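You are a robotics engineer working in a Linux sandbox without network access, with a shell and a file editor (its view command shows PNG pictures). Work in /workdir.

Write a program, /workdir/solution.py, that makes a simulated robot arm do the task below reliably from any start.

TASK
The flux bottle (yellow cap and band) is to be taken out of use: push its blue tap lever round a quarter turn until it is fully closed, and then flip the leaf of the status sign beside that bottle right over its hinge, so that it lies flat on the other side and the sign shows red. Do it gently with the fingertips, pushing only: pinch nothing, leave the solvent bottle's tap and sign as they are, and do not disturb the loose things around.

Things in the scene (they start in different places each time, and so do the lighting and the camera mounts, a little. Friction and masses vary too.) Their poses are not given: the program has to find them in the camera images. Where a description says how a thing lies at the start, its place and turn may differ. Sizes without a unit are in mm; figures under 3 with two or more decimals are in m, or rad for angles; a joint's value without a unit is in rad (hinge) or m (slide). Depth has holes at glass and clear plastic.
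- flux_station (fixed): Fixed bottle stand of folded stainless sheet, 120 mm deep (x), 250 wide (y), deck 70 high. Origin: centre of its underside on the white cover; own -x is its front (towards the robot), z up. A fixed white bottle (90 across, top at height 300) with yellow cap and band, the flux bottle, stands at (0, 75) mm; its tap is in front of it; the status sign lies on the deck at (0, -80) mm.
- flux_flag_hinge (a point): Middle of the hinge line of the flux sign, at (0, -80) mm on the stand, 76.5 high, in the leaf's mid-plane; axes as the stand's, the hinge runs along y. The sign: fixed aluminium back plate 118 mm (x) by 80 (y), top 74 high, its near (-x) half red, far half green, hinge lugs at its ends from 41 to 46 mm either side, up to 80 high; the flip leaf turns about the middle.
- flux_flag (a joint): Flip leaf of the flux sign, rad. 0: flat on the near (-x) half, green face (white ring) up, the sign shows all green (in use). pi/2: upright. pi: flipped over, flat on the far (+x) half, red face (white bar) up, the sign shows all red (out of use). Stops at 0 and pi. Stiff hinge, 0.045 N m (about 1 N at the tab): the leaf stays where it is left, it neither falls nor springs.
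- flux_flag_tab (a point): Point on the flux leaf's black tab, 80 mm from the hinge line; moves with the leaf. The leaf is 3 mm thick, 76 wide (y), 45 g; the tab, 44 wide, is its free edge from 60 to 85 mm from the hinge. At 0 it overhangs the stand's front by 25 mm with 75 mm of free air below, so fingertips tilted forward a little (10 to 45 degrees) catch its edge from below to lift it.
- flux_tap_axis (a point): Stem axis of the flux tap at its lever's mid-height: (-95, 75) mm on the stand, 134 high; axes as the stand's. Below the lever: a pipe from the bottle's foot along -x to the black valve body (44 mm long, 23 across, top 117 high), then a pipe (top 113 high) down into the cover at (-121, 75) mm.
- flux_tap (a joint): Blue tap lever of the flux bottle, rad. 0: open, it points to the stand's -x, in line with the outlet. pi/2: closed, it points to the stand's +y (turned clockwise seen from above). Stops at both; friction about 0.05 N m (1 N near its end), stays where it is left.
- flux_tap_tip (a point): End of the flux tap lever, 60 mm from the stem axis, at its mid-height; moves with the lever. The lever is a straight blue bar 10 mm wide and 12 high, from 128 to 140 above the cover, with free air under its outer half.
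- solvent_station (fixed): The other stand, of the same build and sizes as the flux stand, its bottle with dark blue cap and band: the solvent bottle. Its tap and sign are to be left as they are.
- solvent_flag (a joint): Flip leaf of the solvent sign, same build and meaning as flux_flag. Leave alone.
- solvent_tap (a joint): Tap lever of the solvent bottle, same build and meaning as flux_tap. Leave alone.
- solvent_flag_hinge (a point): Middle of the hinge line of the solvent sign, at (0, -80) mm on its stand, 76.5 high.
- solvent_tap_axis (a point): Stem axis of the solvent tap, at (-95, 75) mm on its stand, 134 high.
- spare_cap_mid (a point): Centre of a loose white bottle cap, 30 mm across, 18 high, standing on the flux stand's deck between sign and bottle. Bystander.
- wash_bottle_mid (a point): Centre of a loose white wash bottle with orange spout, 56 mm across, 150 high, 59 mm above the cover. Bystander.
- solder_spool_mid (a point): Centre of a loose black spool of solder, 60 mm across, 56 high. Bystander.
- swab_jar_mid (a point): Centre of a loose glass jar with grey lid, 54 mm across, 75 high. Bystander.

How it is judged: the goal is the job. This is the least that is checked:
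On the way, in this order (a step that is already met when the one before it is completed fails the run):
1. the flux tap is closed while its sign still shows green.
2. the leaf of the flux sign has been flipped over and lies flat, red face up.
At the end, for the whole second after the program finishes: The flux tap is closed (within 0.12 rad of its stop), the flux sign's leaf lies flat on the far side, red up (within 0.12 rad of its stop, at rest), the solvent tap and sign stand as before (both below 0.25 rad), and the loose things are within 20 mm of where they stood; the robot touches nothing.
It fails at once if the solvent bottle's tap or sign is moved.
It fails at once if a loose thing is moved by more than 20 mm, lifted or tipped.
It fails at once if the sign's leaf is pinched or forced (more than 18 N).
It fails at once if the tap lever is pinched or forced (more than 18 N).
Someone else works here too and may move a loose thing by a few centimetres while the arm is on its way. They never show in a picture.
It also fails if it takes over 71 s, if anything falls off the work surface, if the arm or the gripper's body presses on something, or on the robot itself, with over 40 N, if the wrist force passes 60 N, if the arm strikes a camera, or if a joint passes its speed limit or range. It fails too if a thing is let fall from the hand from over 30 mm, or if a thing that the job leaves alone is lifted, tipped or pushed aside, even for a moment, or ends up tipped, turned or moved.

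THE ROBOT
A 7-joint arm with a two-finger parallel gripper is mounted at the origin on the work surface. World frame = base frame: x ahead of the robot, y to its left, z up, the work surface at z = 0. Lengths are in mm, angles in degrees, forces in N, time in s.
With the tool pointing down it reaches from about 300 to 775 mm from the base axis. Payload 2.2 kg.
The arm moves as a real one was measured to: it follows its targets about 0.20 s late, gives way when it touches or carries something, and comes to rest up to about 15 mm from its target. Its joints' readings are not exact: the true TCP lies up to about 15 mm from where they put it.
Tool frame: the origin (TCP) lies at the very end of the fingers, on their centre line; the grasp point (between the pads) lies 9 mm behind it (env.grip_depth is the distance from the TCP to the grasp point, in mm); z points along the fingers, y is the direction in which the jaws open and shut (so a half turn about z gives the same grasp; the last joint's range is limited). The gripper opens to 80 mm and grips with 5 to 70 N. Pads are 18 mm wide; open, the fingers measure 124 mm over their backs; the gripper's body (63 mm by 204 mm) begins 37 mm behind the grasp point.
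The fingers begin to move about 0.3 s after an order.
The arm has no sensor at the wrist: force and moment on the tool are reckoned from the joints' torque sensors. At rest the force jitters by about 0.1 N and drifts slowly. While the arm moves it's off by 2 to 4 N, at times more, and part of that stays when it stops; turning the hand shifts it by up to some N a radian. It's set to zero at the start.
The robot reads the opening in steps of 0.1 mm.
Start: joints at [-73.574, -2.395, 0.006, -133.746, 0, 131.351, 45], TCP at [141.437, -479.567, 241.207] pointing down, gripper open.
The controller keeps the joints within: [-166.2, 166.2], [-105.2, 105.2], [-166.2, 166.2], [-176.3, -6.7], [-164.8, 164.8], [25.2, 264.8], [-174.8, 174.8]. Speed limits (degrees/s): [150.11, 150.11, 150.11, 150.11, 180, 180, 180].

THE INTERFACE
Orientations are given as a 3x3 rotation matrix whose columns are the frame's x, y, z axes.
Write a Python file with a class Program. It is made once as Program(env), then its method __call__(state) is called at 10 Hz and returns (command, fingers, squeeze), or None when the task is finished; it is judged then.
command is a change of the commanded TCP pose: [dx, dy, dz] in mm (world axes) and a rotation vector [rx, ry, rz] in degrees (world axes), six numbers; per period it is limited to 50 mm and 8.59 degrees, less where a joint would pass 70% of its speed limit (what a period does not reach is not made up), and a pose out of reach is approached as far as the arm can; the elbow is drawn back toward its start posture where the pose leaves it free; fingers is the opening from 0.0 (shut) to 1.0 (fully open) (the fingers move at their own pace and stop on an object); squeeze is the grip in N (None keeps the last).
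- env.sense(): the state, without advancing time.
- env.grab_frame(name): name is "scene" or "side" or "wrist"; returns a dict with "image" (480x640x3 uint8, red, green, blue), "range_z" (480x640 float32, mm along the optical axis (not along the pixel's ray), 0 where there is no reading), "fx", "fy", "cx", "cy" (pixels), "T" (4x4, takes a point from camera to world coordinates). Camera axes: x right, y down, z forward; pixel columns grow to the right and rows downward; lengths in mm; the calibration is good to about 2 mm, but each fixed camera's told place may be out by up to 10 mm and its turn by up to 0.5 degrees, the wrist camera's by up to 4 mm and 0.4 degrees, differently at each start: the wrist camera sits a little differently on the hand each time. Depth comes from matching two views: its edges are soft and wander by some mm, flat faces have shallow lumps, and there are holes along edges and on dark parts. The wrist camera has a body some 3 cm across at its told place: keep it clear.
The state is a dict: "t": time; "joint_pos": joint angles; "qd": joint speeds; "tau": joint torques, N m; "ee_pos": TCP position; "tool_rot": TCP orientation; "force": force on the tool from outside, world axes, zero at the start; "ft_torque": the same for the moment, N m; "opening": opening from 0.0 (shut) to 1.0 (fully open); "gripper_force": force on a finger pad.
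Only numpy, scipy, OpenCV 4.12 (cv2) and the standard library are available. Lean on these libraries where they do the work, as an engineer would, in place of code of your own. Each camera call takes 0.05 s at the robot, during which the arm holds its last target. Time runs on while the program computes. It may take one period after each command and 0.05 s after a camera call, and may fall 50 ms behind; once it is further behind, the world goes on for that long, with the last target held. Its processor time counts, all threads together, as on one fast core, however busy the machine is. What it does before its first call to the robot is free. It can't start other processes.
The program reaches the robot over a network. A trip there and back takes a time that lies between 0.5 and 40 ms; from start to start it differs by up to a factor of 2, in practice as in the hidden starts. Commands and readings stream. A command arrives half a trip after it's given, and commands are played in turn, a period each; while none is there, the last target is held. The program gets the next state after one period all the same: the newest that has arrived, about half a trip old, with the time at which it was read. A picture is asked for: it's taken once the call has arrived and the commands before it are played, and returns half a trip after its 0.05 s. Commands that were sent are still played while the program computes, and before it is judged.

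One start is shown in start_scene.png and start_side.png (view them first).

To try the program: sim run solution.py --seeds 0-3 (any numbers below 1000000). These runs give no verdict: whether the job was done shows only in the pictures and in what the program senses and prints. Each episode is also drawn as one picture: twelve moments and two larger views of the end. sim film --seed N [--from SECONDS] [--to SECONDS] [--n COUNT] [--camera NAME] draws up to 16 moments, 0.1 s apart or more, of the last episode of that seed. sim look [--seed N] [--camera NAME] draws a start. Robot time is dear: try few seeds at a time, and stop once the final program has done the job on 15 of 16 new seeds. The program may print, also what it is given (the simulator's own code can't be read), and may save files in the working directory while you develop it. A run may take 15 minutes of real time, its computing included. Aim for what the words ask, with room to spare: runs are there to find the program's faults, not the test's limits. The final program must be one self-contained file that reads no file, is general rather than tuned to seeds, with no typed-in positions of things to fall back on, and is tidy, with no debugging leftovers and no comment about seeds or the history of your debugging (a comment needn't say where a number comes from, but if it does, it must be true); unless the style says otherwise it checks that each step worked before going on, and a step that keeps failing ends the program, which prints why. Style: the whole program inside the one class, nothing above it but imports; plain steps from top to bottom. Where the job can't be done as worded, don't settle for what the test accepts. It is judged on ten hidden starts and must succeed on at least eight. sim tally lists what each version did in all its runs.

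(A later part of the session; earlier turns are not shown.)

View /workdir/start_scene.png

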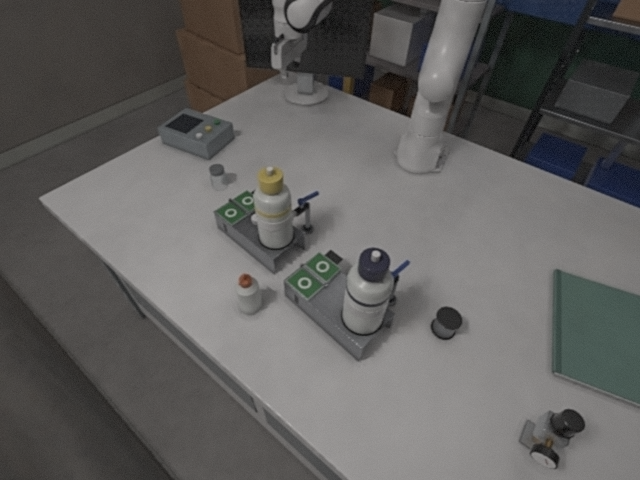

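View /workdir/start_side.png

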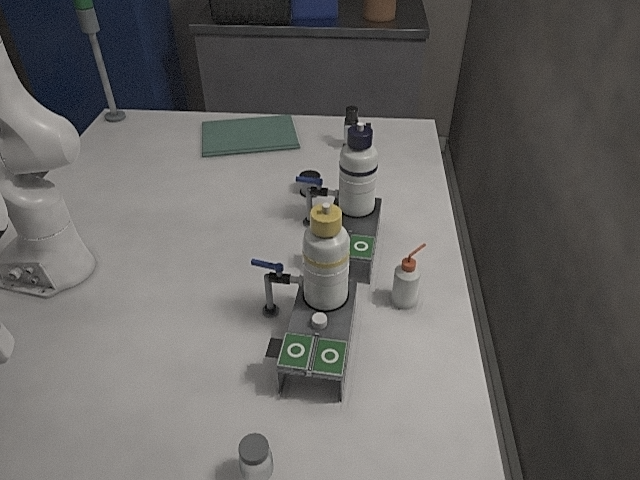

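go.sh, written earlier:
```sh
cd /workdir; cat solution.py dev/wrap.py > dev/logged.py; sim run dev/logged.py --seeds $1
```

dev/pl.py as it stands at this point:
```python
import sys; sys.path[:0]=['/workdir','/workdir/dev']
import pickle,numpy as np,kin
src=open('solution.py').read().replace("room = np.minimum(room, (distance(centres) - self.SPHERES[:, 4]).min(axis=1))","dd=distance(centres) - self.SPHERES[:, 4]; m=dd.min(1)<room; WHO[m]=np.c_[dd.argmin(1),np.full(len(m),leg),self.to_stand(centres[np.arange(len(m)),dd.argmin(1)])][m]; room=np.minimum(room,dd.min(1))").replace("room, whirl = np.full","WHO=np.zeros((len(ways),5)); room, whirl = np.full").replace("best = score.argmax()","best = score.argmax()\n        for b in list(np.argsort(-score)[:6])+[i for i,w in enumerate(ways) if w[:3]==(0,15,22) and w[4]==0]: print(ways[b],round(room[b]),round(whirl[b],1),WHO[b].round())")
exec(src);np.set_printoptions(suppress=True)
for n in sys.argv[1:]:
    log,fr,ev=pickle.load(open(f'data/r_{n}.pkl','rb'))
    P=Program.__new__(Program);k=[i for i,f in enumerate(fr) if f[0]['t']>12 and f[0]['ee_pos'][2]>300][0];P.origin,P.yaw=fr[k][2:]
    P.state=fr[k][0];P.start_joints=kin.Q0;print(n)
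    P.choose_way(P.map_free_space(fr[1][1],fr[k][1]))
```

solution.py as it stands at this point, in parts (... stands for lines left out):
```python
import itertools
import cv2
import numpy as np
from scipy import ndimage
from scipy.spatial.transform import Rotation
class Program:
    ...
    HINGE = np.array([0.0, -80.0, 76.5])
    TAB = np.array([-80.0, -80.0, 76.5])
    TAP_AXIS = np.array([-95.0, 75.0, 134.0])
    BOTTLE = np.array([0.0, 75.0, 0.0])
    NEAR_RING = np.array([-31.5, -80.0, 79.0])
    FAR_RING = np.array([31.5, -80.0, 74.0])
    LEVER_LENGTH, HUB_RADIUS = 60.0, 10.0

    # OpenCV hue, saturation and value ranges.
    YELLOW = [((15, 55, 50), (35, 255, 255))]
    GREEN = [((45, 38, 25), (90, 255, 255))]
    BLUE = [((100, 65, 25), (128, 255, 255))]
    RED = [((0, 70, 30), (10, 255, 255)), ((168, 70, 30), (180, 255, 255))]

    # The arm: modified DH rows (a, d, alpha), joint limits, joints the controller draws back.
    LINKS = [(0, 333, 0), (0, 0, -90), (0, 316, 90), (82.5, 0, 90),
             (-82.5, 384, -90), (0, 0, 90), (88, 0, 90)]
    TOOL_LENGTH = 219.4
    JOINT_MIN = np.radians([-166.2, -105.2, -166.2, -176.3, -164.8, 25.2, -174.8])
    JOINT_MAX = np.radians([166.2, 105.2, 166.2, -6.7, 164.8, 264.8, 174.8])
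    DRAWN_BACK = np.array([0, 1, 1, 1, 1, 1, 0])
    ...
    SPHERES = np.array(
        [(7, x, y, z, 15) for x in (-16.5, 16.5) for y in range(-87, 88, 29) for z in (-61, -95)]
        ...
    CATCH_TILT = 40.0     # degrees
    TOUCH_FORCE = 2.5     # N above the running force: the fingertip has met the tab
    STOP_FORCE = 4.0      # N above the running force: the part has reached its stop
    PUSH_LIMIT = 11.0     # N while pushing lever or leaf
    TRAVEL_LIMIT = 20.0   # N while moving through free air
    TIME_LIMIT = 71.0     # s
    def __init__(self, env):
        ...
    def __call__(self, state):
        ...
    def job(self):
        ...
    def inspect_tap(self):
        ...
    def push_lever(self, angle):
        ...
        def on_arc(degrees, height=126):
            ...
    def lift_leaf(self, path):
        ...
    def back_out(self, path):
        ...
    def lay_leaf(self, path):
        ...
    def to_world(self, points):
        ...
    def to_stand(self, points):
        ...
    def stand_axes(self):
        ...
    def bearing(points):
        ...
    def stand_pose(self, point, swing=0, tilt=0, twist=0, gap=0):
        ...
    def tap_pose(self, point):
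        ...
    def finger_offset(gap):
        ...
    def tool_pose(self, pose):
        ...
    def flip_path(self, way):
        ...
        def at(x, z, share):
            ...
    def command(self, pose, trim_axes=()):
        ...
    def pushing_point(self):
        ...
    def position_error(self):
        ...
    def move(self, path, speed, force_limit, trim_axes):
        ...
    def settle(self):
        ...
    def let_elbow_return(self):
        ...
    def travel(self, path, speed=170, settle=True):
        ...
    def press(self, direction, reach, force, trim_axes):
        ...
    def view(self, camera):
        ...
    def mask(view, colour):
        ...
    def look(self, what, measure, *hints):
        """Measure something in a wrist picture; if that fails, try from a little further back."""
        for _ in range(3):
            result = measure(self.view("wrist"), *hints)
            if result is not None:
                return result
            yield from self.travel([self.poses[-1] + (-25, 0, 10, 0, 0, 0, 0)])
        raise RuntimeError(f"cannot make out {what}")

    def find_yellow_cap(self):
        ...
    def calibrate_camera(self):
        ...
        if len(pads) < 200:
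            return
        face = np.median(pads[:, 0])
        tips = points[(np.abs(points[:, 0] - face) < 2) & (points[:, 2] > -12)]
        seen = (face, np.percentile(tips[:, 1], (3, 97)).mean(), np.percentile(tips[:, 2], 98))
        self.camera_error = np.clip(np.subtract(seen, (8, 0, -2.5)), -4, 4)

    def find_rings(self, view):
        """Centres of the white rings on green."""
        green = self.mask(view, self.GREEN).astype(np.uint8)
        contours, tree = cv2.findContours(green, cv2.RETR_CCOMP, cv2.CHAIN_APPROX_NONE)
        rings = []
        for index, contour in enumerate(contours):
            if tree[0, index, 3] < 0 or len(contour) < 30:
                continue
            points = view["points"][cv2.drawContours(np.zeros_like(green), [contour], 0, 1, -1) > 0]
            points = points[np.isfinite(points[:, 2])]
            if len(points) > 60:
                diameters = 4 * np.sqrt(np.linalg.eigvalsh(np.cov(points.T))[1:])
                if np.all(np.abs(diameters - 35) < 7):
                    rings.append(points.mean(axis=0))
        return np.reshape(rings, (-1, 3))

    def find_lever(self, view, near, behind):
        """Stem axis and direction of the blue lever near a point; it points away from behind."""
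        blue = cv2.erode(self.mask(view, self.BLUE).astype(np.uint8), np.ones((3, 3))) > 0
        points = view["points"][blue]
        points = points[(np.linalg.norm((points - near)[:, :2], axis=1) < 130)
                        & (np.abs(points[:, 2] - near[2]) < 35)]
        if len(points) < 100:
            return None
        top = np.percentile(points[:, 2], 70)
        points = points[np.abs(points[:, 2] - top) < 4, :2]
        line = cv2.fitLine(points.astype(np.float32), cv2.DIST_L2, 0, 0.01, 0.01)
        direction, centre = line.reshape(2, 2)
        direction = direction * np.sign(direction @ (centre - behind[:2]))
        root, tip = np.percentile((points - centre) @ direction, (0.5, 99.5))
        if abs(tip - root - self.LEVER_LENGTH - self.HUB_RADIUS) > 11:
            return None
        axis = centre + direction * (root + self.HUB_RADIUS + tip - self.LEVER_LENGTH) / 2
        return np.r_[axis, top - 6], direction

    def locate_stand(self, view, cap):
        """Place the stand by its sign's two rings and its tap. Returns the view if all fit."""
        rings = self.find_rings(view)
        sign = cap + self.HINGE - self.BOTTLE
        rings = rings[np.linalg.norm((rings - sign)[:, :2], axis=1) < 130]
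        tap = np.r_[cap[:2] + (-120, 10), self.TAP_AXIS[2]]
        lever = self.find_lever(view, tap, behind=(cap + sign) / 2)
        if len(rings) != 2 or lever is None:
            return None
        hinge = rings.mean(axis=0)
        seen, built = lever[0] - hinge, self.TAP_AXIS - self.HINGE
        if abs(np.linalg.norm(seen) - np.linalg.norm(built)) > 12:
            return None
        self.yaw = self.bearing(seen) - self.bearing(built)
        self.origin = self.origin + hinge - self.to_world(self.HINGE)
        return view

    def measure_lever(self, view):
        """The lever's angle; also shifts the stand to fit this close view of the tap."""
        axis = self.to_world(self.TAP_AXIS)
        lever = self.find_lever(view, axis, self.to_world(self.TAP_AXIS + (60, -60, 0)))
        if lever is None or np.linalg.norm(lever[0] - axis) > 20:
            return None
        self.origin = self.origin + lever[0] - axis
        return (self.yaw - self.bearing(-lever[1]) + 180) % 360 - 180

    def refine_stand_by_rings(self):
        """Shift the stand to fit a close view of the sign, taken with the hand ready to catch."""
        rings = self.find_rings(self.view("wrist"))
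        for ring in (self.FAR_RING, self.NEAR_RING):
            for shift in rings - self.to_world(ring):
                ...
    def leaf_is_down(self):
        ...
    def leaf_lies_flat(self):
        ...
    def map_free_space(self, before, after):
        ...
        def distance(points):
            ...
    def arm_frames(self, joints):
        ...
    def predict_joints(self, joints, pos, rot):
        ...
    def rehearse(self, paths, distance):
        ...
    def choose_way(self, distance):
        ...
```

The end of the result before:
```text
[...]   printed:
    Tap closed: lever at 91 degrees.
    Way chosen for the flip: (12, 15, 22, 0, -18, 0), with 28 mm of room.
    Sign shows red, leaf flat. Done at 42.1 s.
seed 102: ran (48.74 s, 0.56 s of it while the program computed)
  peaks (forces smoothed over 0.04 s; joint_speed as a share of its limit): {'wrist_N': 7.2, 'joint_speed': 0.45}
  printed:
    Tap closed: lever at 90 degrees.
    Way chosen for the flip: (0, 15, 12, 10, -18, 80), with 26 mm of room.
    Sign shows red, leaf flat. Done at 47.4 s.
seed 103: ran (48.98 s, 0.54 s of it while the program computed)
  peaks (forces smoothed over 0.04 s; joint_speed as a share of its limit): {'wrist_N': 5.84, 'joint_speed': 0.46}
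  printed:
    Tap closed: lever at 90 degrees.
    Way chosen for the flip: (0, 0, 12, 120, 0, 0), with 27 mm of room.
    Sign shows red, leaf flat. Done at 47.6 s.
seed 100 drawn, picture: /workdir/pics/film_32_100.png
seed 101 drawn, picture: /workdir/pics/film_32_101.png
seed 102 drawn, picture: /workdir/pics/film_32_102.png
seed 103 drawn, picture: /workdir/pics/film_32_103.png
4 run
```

```bash
cd /workdir; sim run solution.py --seeds 104-109 | grep -v drawn
```

```text
seed 104: ran (44.27 s, 0.57 s of it while the program computed)
  peaks (forces smoothed over 0.04 s; joint_speed as a share of its limit): {'wrist_N': 6.25, 'joint_speed': 0.44}
  printed:
    Tap closed: lever at 91 degrees.
    Way chosen for the flip: (0, 0, 22, 10, 0, 80), with 27 mm of room.
    Sign shows red, leaf flat. Done at 42.9 s.
seed 105: ran (44.89 s, 0.59 s of it while the program computed)
  peaks (forces smoothed over 0.04 s; joint_speed as a share of its limit): {'wrist_N': 6.28, 'joint_speed': 0.45}
  printed:
    Tap closed: lever at 88 degrees.
    Way chosen for the flip: (12, 15, 12, 10, -18, 80), with 36 mm of room.
    Sign shows red, leaf flat. Done at 43.5 s.
seed 106: ran (49.92 s, 0.56 s of it while the program computed)
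  peaks (forces smoothed over 0.04 s; joint_speed as a share of its limit): {'wrist_N': 6.75, 'joint_speed': 0.46}
  printed:
    Tap closed: lever at 91 degrees.
    Way chosen for the flip: (0, 0, 12, -60, 0, 0), with 27 mm of room.
    Sign shows red, leaf flat. Done at 48.5 s.
seed 107: ran (44.28 s, 0.62 s of it while the program computed)
  peaks (forces smoothed over 0.04 s; joint_speed as a share of its limit): {'wrist_N': 7.99, 'joint_speed': 0.45}
  printed:
    Tap closed: lever at 90 degrees.
    Way chosen for the flip: (12, 15, 22, 10, -18, 80), with 25 mm of room.
    Sign shows red, leaf flat. Done at 42.9 s.
seed 108: ran (44.97 s, 0.47 s of it while the program computed)
  peaks (forces smoothed over 0.04 s; joint_speed as a share of its limit): {'wrist_N': 5.92, 'joint_speed': 0.45}
  printed:
    Tap closed: lever at 90 degrees.
    Way chosen for the flip: (12, 15, 22, 10, -18, 80), with 31 mm of room.
    Sign shows red, leaf flat. Done at 43.6 s.
seed 109: ran (49.9 s, 0.47 s of it while the program computed)
  peaks (forces smoothed over 0.04 s; joint_speed as a share of its limit): {'wrist_N': 6.33, 'joint_speed': 0.47}
  printed:
    Tap closed: lever at 90 degrees.
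    Way chosen for the flip: (0, 0, 12, 120, 0, 0), with 27 mm of room.
    Sign shows red, leaf flat. Done at 48.5 s.
6 run
```

```bash
cd /workdir; sim run solution.py --seeds 110-115 | grep -v drawn; python3 -c "
import cv2,glob,numpy as np
for n,ss in enumerate((range(100,108),range(108,116))):
  rows=[]
  for s in ss:
    i=cv2.imread(glob.glob(f'pics/film_*_{s}.png')[0])
    a=cv2.resize(i[20:200,50:260],(350,300),interpolation=cv2.INTER_CUBIC);b=cv2.resize(i[470:650,950:1160],(350,300),interpolation=cv2.INTER_CUBIC)
    r=np.hstack([a,b,cv2.resize(i[675:,820:1120][60:],(230,300))]);cv2.putText(r,str(s),(5,20),0,.7,(0,255,255),2);rows.append(r)
  cv2.imwrite(f'm{n}.png',np.vstack([np.hstack(rows[k:k+2]) for k in range(0,8,2)]))
"
```

View /workdir/m0.png

View /workdir/m1.png

```text
seed 110: ran (46.43 s, 0.61 s of it while the program computed)
  peaks (forces smoothed over 0.04 s; joint_speed as a share of its limit): {'wrist_N': 11.95, 'joint_speed': 0.45}
  printed:
    Tap closed: lever at 91 degrees.
    Way chosen for the flip: (12, 15, 22, 0, -18, 0), with 29 mm of room.
    Sign shows red, leaf flat. Done at 45.0 s.
seed 111: ran (45.01 s, 0.56 s of it while the program computed)
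  peaks (forces smoothed over 0.04 s; joint_speed as a share of its limit): {'wrist_N': 8.27, 'joint_speed': 0.45}
  printed:
    Tap closed: lever at 90 degrees.
    Way chosen for the flip: (12, 15, 32, 10, 0, 80), with 14 mm of room.
    Sign shows red, leaf flat. Done at 43.6 s.
seed 112: ran (45.59 s, 0.63 s of it while the program computed)
  peaks (forces smoothed over 0.04 s; joint_speed as a share of its limit): {'wrist_N': 8.62, 'joint_speed': 0.45}
  printed:
    Tap closed: lever at 90 degrees.
    Way chosen for the flip: (0, 0, 22, 10, 0, 80), with 26 mm of room.
    Sign shows red, leaf flat. Done at 44.2 s.
seed 113: ran (43.65 s, 0.59 s of it while the program computed)
  peaks (forces smoothed over 0.04 s; joint_speed as a share of its limit): {'wrist_N': 8.87, 'joint_speed': 0.46}
  printed:
    Tap closed: lever at 90 degrees.
    Way chosen for the flip: (12, 15, 42, 10, -18, 80), with 17 mm of room.
    Sign shows red, leaf flat. Done at 42.2 s.
seed 114: ran (44.48 s, 0.51 s of it while the program computed)
  peaks (forces smoothed over 0.04 s; joint_speed as a share of its limit): {'wrist_N': 8.35, 'joint_speed': 0.45}
  printed:
    Tap closed: lever at 90 degrees.
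    Way chosen for the flip: (0, 0, 12, 30, -18, 0), with 28 mm of room.
    Sign shows red, leaf flat. Done at 43.1 s.
seed 115: ran (9.69 s)
  peaks (forces smoothed over 0.04 s; joint_speed as a share of its limit): {'wrist_N': 1.07, 'joint_speed': 0.47}
  printed:
    Stopped at 8.4 s: cannot make out the flux stand
6 run
```

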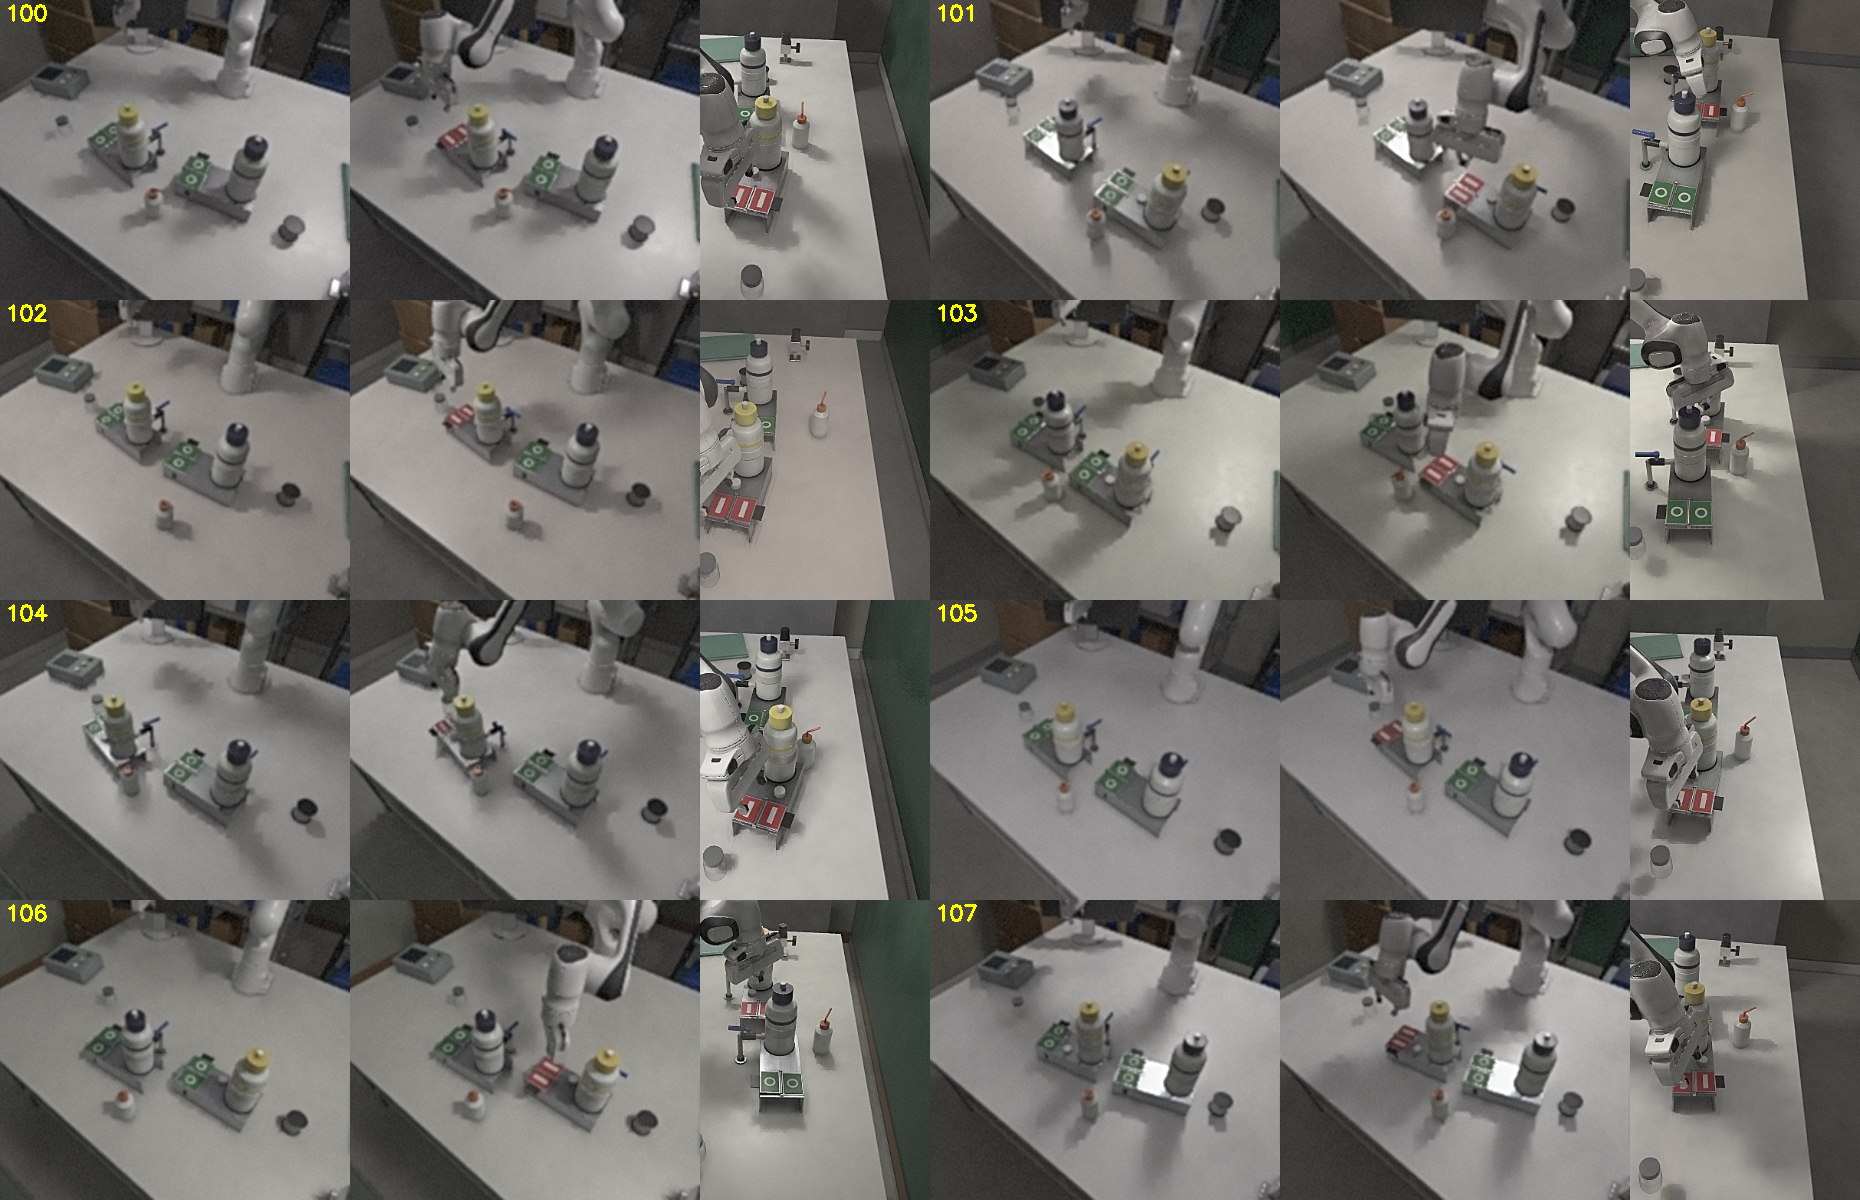

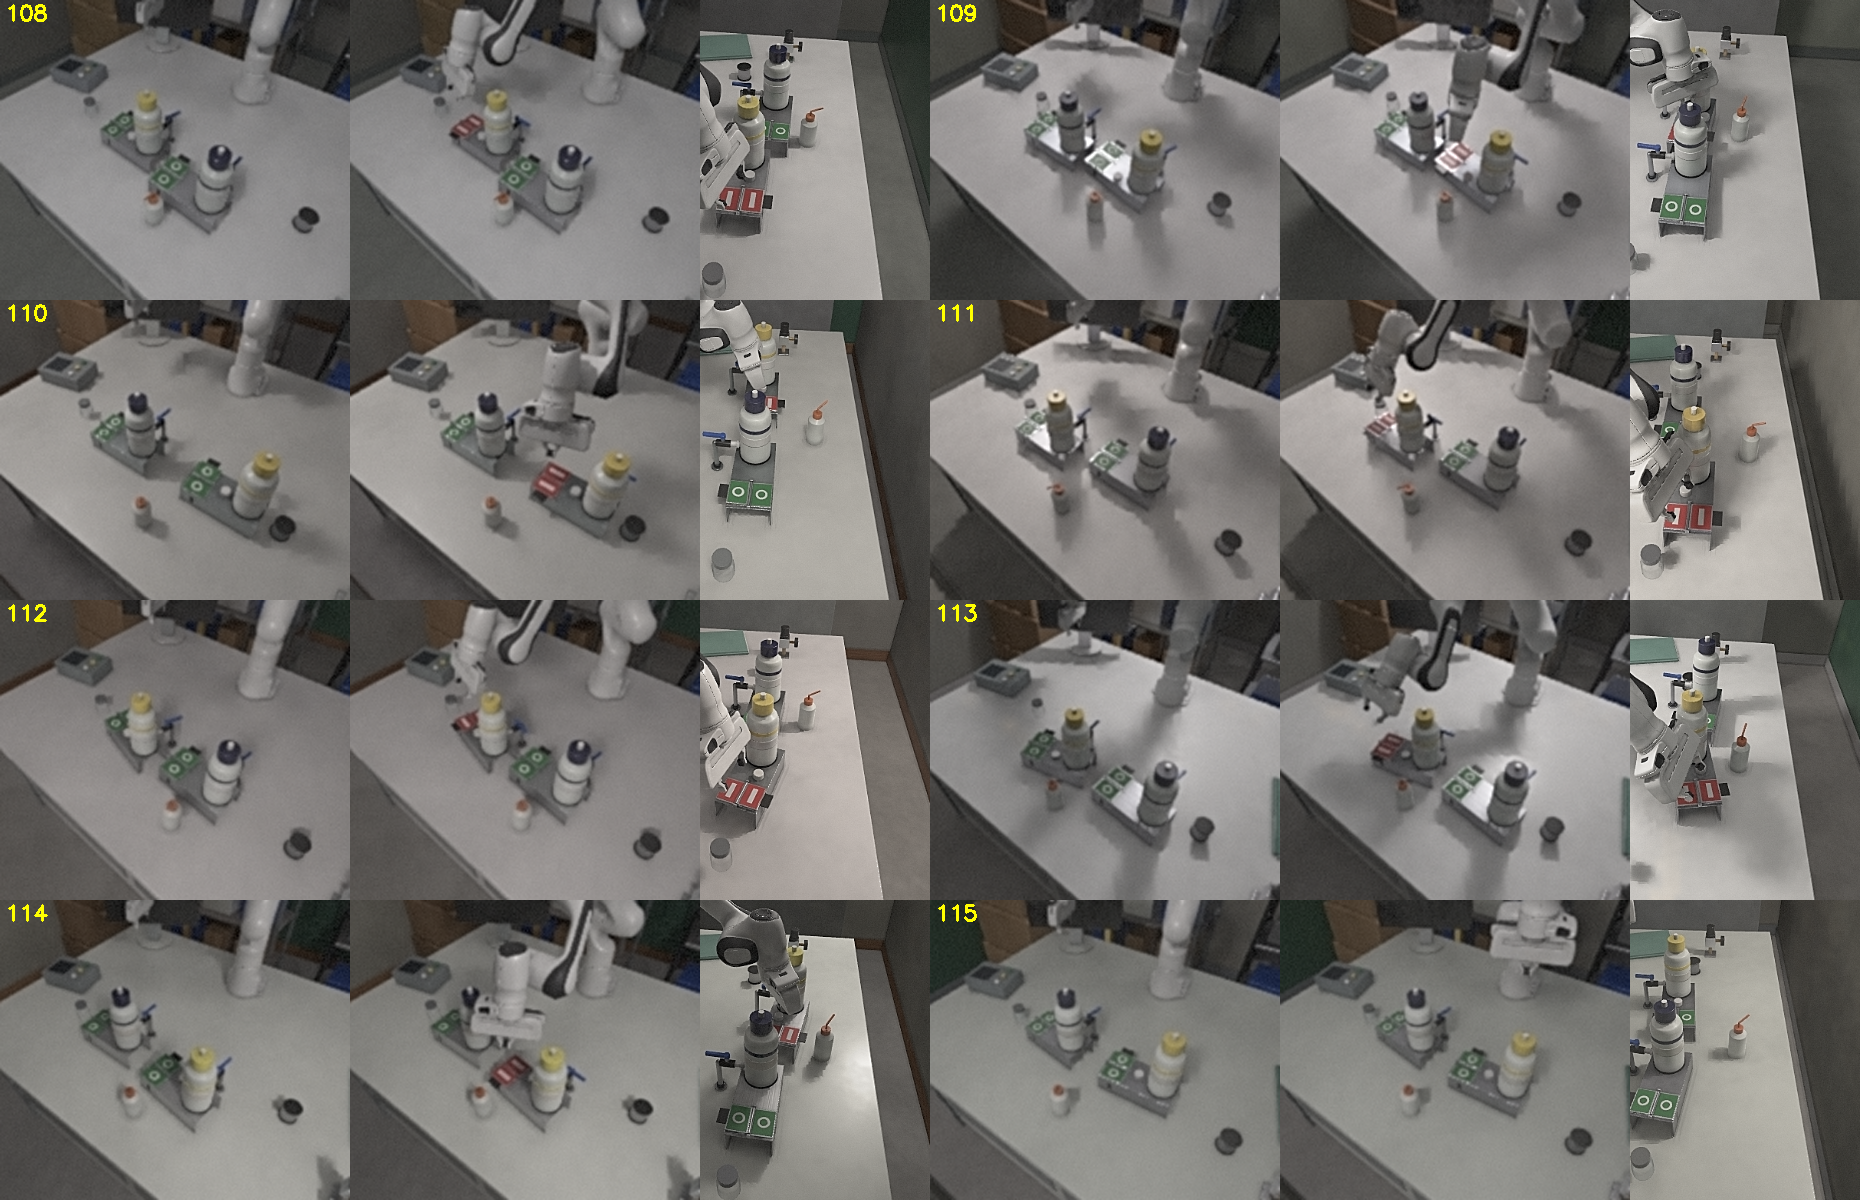

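```bash
cd /workdir; sim film --seed 115 --from 4.4 --to 7.2 --n 3 --camera wrist; ls -t pics | head -1; cp pics/$(ls -t pics | head -1) m.png
```

View /workdir/m.png

```text
picture: /workdir/pics/part_7_115.png
part_7_115.png
```

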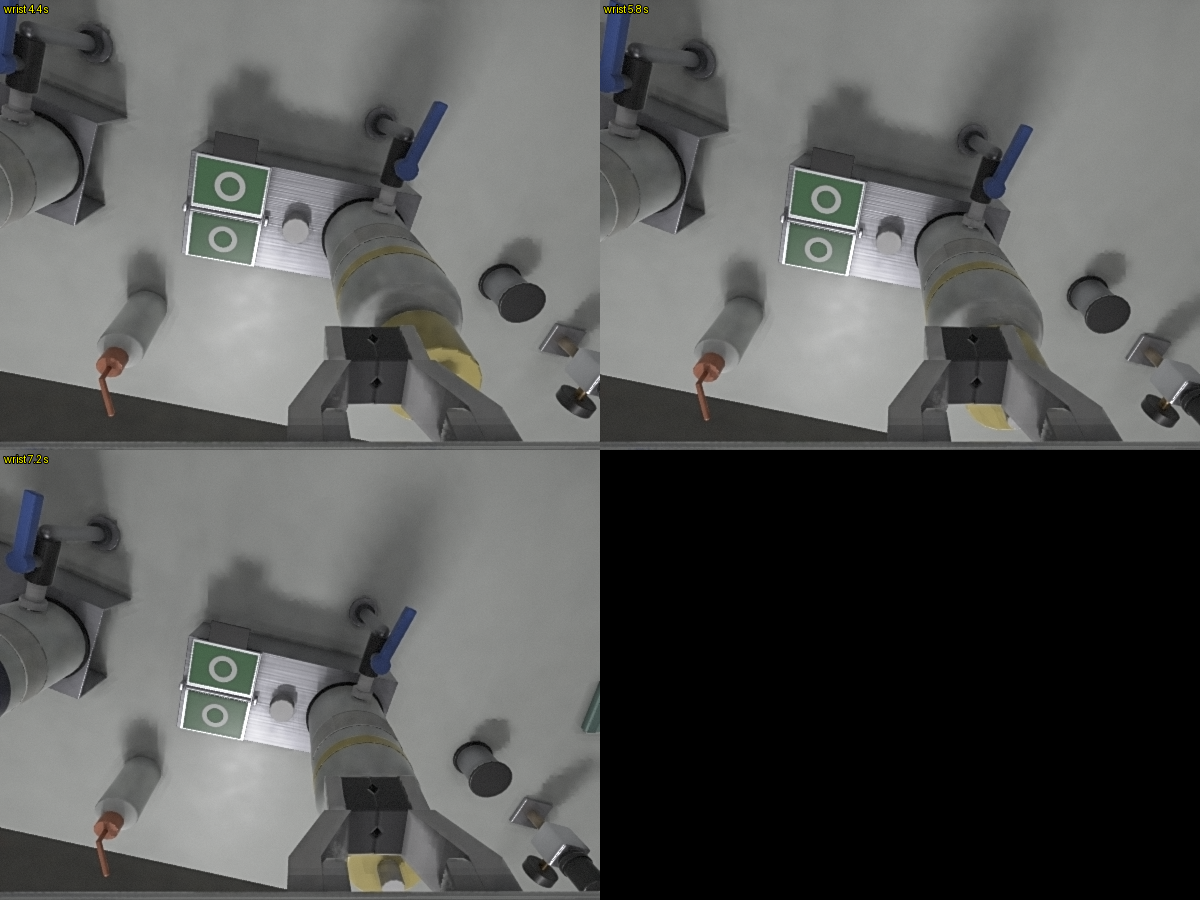

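```bash
cd /workdir; bash dev/go.sh 115; cat > dev/gl.py <<'E'
import sys; sys.path[:0]=['/workdir']
import pickle,glob,numpy as np,cv2
from solution import Program
np.set_printoptions(precision=1,suppress=True,linewidth=200)
P=Program.__new__(Program)
def variants(v):
    out=[]
    for lo in (38,28,20,14):
        P.GREEN=[((45,lo,25),(90,255,255))];out.append(len(P.find_rings(v)))
    return out
for f in sorted(glob.glob('data/r_*'),key=lambda f:__import__('os').path.getmtime(f)):
    log,fr,ev=pickle.load(open(f,'rb'));print(f,[variants(x[1]) for x in fr[1:7]])
for x in fr[1:]:
    h=x[1]['hsv'];m=(h[...,0]>45)&(h[...,0]<90)&(h[...,1]>20)
    print(np.percentile(h[m][:,1],[5,15,25,50,90]))
cv2.imwrite('m.png',np.hstack([cv2.resize(np.clip(x[1]['hsv'][140:330,170:330,1].astype(int)*3,0,255).astype(np.uint8),None,fx=3,fy=3) for x in fr[1:]]))
E
python3 dev/gl.py
```

View /workdir/m.png

```text
seed 115: ran (9.98 s)
  peaks (forces smoothed over 0.04 s; joint_speed as a share of its limit): {'wrist_N': 1.08, 'joint_speed': 0.46}
  printed:
    cap 573_225
    4.4 stand False [0. 0. 0.] 0.0 cam [-1.7  1.   4. ]
    6.2 stand False [0. 0. 0.] 0.0 cam [-1.7  1.   4. ]
    7.3 stand False [0. 0. 0.] 0.0 cam [-1.7  1.   4. ]
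    Stopped at 8.5 s: cannot make out the flux stand
    qmin [ -74.  -35.    0. -147.   -0.  111. -135.] qmax [  17.   -2.   13. -121.    5.  131.   45.]
seed 115 drawn, picture: /workdir/pics/film_45_115.png
1 run
data/r_618_-138.pkl [[4, 4, 4, 4], [4, 4, 4, 4], [3, 3, 3, 3], [4, 4, 4, 4], [2, 2, 2, 2], [2, 2, 2, 1]]
data/r_630_210.pkl [[2, 2, 2, 2], [2, 2, 2, 2], [2, 2, 2, 2], [2, 2, 2, 2], [1, 1, 2, 2], [0, 0, 0, 0]]
data/r_582_-47.pkl [[4, 4, 4, 4], [4, 4, 4, 4], [4, 4, 4, 4], [2, 2, 2, 2], [2, 2, 2, 2], [2, 2, 1, 1]]
data/r_672_201.pkl [[2, 2, 2, 2], [2, 2, 2, 2], [2, 2, 2, 2], [2, 2, 2, 2], [2, 2, 2, 2], [1, 1, 1, 1]]
data/r_594_-139.pkl [[2, 2, 2, 2], [2, 2, 2, 2], [2, 2, 2, 2], [2, 2, 2, 2], [2, 2, 2, 2], [2, 2, 2, 2]]
data/r_646_-75.pkl [[4, 4, 4, 4], [4, 4, 4, 4], [4, 4, 4, 4], [4, 4, 4, 4], [4, 4, 4, 4], [2, 3, 3, 3]]
data/r_573_225.pkl [[1, 2, 2, 2], [1, 1, 2, 2], [1, 1, 2, 2]]
[25. 31. 38. 52. 75.]
[24. 29. 35. 49. 73.]
[22. 27. 31. 43. 69.]
```

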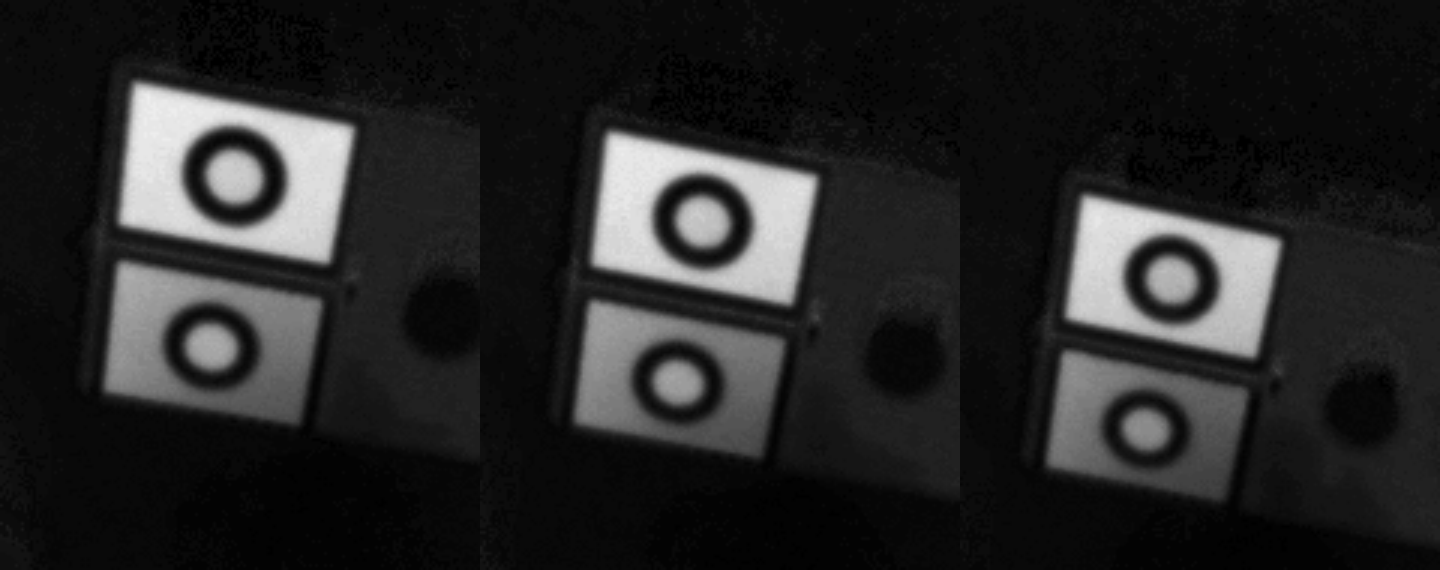

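```bash
cd /workdir; cp solution.py dev/v1.py; python3 - <<'E'
s=open('solution.py').read()
def between(a,b,new):
    global s
    i=s.index(a);j=s.index(b,i);s=s[:i]+new+s[j:]
def rep(a,b):
    global s
    assert a in s,a
    s=s.replace(a,b)
rep('''((168, 70, 30), (180, 255, 255))]
''','''((168, 70, 30), (180, 255, 255))]
    PALER = (1, 0.62, 0.38)   # shares of the least saturation to try: glare washes colours out
''')
between("    def mask(","    def look(",'''    def mask(view, colour, share=1):
        return np.any([cv2.inRange(view["hsv"], (h, round(s * share), v), high)
                       for (h, s, v), high in colour], axis=0)

''')
rep("if that fails, try from a little further back.","if that fails, try from a little to the side.")
rep("(-25, 0, 10, 0, 0, 0, 0)","(-5, -35, 10, 0, 0, 0, 0)")
between("    def find_rings","    def measure_lever",'''    def find_rings(self, view):
        """Centres of the white rings on green."""
        rings = []
        for share in self.PALER:
            green = self.mask(view, self.GREEN, share).astype(np.uint8)
            contours, tree = cv2.findContours(green, cv2.RETR_CCOMP, cv2.CHAIN_APPROX_NONE)
            for index, contour in enumerate(contours):
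                if tree[0, index, 3] < 0 or len(contour) < 30:
                    continue
                hole = cv2.drawContours(np.zeros_like(green), [contour], 0, 1, -1) > 0
                points = view["points"][hole]
                points = points[np.isfinite(points[:, 2])]
                if len(points) < 60:
                    continue
                centre = points.mean(axis=0)
                diameters = 4 * np.sqrt(np.linalg.eigvalsh(np.cov(points.T))[1:])
                new = all(np.linalg.norm(centre - ring) > 20 for ring in rings)
                if new and np.all(np.abs(diameters - 35) < 7):
                    rings.append(centre)
        return np.reshape(rings, (-1, 3))

    def find_lever(self, view, near, behind):
        """Stem axis and direction of the blue lever near a point; it points away from behind."""
        for share in self.PALER:
            blue = cv2.erode(self.mask(view, self.BLUE, share).astype(np.uint8), np.ones((3, 3)))
            points = view["points"][blue > 0]
            points = points[(np.linalg.norm((points - near)[:, :2], axis=1) < 130)
                            & (np.abs(points[:, 2] - near[2]) < 35)]
            if len(points) < 100:
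                continue
            top = np.percentile(points[:, 2], 70, method="nearest")
            points = points[np.abs(points[:, 2] - top) < 4, :2]
            line = cv2.fitLine(points.astype(np.float32), cv2.DIST_L2, 0, 0.01, 0.01)
            direction, centre = line.reshape(2, 2)
            direction = direction * np.sign(direction @ (centre - behind[:2]))
            root, tip = np.percentile((points - centre) @ direction, (0.5, 99.5))
            if abs(tip - root - self.LEVER_LENGTH - self.HUB_RADIUS) < 11:
                axis = centre + direction * (root + self.HUB_RADIUS + tip - self.LEVER_LENGTH) / 2
                return np.r_[axis, top - 6], direction
        return None

    def locate_stand(self, view, cap):
        """Place the stand by its tap and the rings on its sign. Returns the view if they fit."""
        sign = cap + self.HINGE - self.BOTTLE
        tap = np.r_[cap[:2] + (-120, 10), self.TAP_AXIS[2]]
        lever = self.find_lever(view, tap, behind=(cap + sign) / 2)
        if lever is None:
            return None
        axis = lever[0]
        pairs = [(seen, built) for seen in self.find_rings(view)
                 for built in (self.NEAR_RING, self.FAR_RING)
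                 if np.linalg.norm((seen - sign)[:2]) < 130
                 and abs(np.linalg.norm(seen - axis) - np.linalg.norm(built - self.TAP_AXIS)) < 11]
        if not pairs:
            return None
        seen, built = np.mean(pairs, axis=0)
        self.yaw = self.bearing(axis - seen) - self.bearing(self.TAP_AXIS - built)
        self.origin = self.origin + seen - self.to_world(built)
        return view

''')
open('solution.py','w').write(s)
E
awk 'length>100{print FNR": "length}' solution.py
python3 - <<'E'
import sys; sys.path[:0]=['/workdir','/workdir/dev']
import pickle,glob,numpy as np,time
import solution,v1
np.set_printoptions(precision=1,suppress=True)
for f in sorted(glob.glob('data/r_*')):
    log,fr,ev=pickle.load(open(f,'rb'));cap=np.r_[[float(x) for x in f[7:-4].split('_')],278];o=[]
    for M,fade in((v1,1),(solution,1),(solution,.45)):
        P=M.Program.__new__(M.Program);P.origin=np.zeros(3);P.yaw=0.
        v=dict(fr[1][1]);v['hsv']=v['hsv'].copy();v['hsv'][...,1]=v['hsv'][...,1]*fade
        t=time.time();r=P.locate_stand(v,cap);o.append(f'{r is not None} {P.origin} {P.yaw:.1f} {time.time()-t:.2f}s')
    print(f,*o,sep=' | ')
E
bash dev/go.sh 115; bash dev/go.sh 110
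```

```text
data/r_573_225.pkl | False [0. 0. 0.] 0.0 0.01s | True [569.4 164.3   9.2] 5.6 0.01s | True [569.4 164.5   8. ] 5.6 0.00s
data/r_582_-47.pkl | True [ 596.1 -113.5   10.6] 12.3 0.00s | True [ 596.1 -113.5   10.6] 12.3 0.01s | True [ 596.3 -113.4   10.5] 12.2 0.01s
data/r_594_-139.pkl | True [ 582.  -208.5   10.7] -9.3 0.00s | True [ 582.  -208.5   10.7] -9.3 0.00s | True [ 582.1 -208.5   10.6] -9.4 0.00s
data/r_618_-138.pkl | True [ 602.1 -226.5   10.8] -13.9 0.00s | True [ 602.1 -226.5   10.8] -13.9 0.01s | True [ 602.1 -226.6   10.8] -14.0 0.01s
data/r_630_210.pkl | True [624.7 136.3   8.7] -8.6 0.00s | True [624.7 136.3   8.7] -8.6 0.00s | True [624.8 136.3   8.6] -8.6 0.00s
data/r_646_-75.pkl | True [ 644.7 -155.4   11.3] 0.0 0.00s | True [ 644.7 -155.4   11.3] 0.0 0.01s | True [ 644.7 -155.4   11.3] 0.1 0.01s
data/r_672_201.pkl | True [675.4 125.8  11.4] -2.6 0.00s | True [675.4 125.8  11.4] -2.6 0.01s | True [675.8 125.8  11.4] -2.8 0.00s
seed 115: ran (50.33 s, 0.58 s of it while the program computed)
  peaks (forces smoothed over 0.04 s; joint_speed as a share of its limit): {'wrist_N': 6.04, 'joint_speed': 0.46}
  printed:
    cap 573_225
    4.4 stand True [569.4 164.3   9.2] 5.6 cam [-1.7  1.   4. ]
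    6.9 lever 10.4 [-1.5  4.6 -2.6]
    14.5 press 20 [2.3 1.8 2.6 1.4 1.  1.3 1.9 3.1 3.7] at [-106.   113.   125.9] ref [-95.9 114.9 126. ]
    17.8 lever 90.3 [-0.4  1.   0.3]
    Tap closed: lever at 90 degrees.
    Way chosen for the flip: (0, 0, 12, -60, 0, 0), with 27 mm of room.
    21.9 plan cpu 0.54 [  -2.  -29.    9. -145.    8.  144.   38.]
    33.3 refine [ 1.2 -1.9  5.4]
    37.4 press 16 [-0.5 -0.8 -0.9 -1.3 -0.4  0.3  0.6  1.2  1.7] at [-96.2 -80.   55.8] ref [-89.6 -80.   56. ]
    down False 0 leaf angle 65.0
    46.0 press 24 [ 0.5 -0.5 -0.9 -0.5  0.3  2.6  4.   4.   4.6] at [ 44.1 -80.   75.2] ref [ 44.  -80.   66.2]
    flat True 4868 2624 5.8
    Sign shows red, leaf flat. Done at 48.7 s.
    qmin [ -74.  -35.   -1. -164.   -0.  113. -135.] qmax [  30.   29.   16. -119.   12.  224.  104.]
seed 115 drawn, picture: /workdir/pics/film_46_115.png
1 run
seed 110: ran (46.91 s, 0.57 s of it while the program computed)
  peaks (forces smoothed over 0.04 s; joint_speed as a share of its limit): {'wrist_N': 11.75, 'joint_speed': 0.45}
  printed:
    cap 602_289
    4.6 stand True [603.  222.1  10. ] 3.0 cam [-2.2  0.3 -2.5]
    7.1 lever 13.9 [-0.4  3.9 -3.4]
    14.7 press 19 [0.4 0.5 0.7 0.8 1.7 2.3 3.2 3.9 4. ] at [-109.3  112.3  125.6] ref [-97.1 114.9 126. ]
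    18.0 lever 90.9 [-1.2  1.4  0.5]
    Tap closed: lever at 91 degrees.
    Way chosen for the flip: (12, 15, 22, 0, -18, 0), with 29 mm of room.
    22.1 plan cpu 0.52 [   8.  -22.    5. -139.    3.  146.   41.]
    29.6 refine [-4.1 -1.8  3.4]
    34.4 press 23 [-1.   0.  -1.  -0.9 -0.3 -0.5 -1.2 -1.8 -2.2] at [-83.1 -85.1  56.1] ref [-79.5 -85.4  56. ]
    down False 0 leaf angle 60.0
    42.6 press 21 [-0.2 -0.8 -1.3 -1.6 -1.3  0.6  2.   3.1  4.3] at [ 43.9 -97.9  77.7] ref [ 44.  -98.   69.8]
    flat True 4038 2828 5.7
    Sign shows red, leaf flat. Done at 45.3 s.
    qmin [ -74.  -35.   -3. -156.  -18.  113. -134.] qmax [  34.   33.   24. -110.    8.  218.   54.]
seed 110 drawn, picture: /workdir/pics/film_47_110.png
1 run
```

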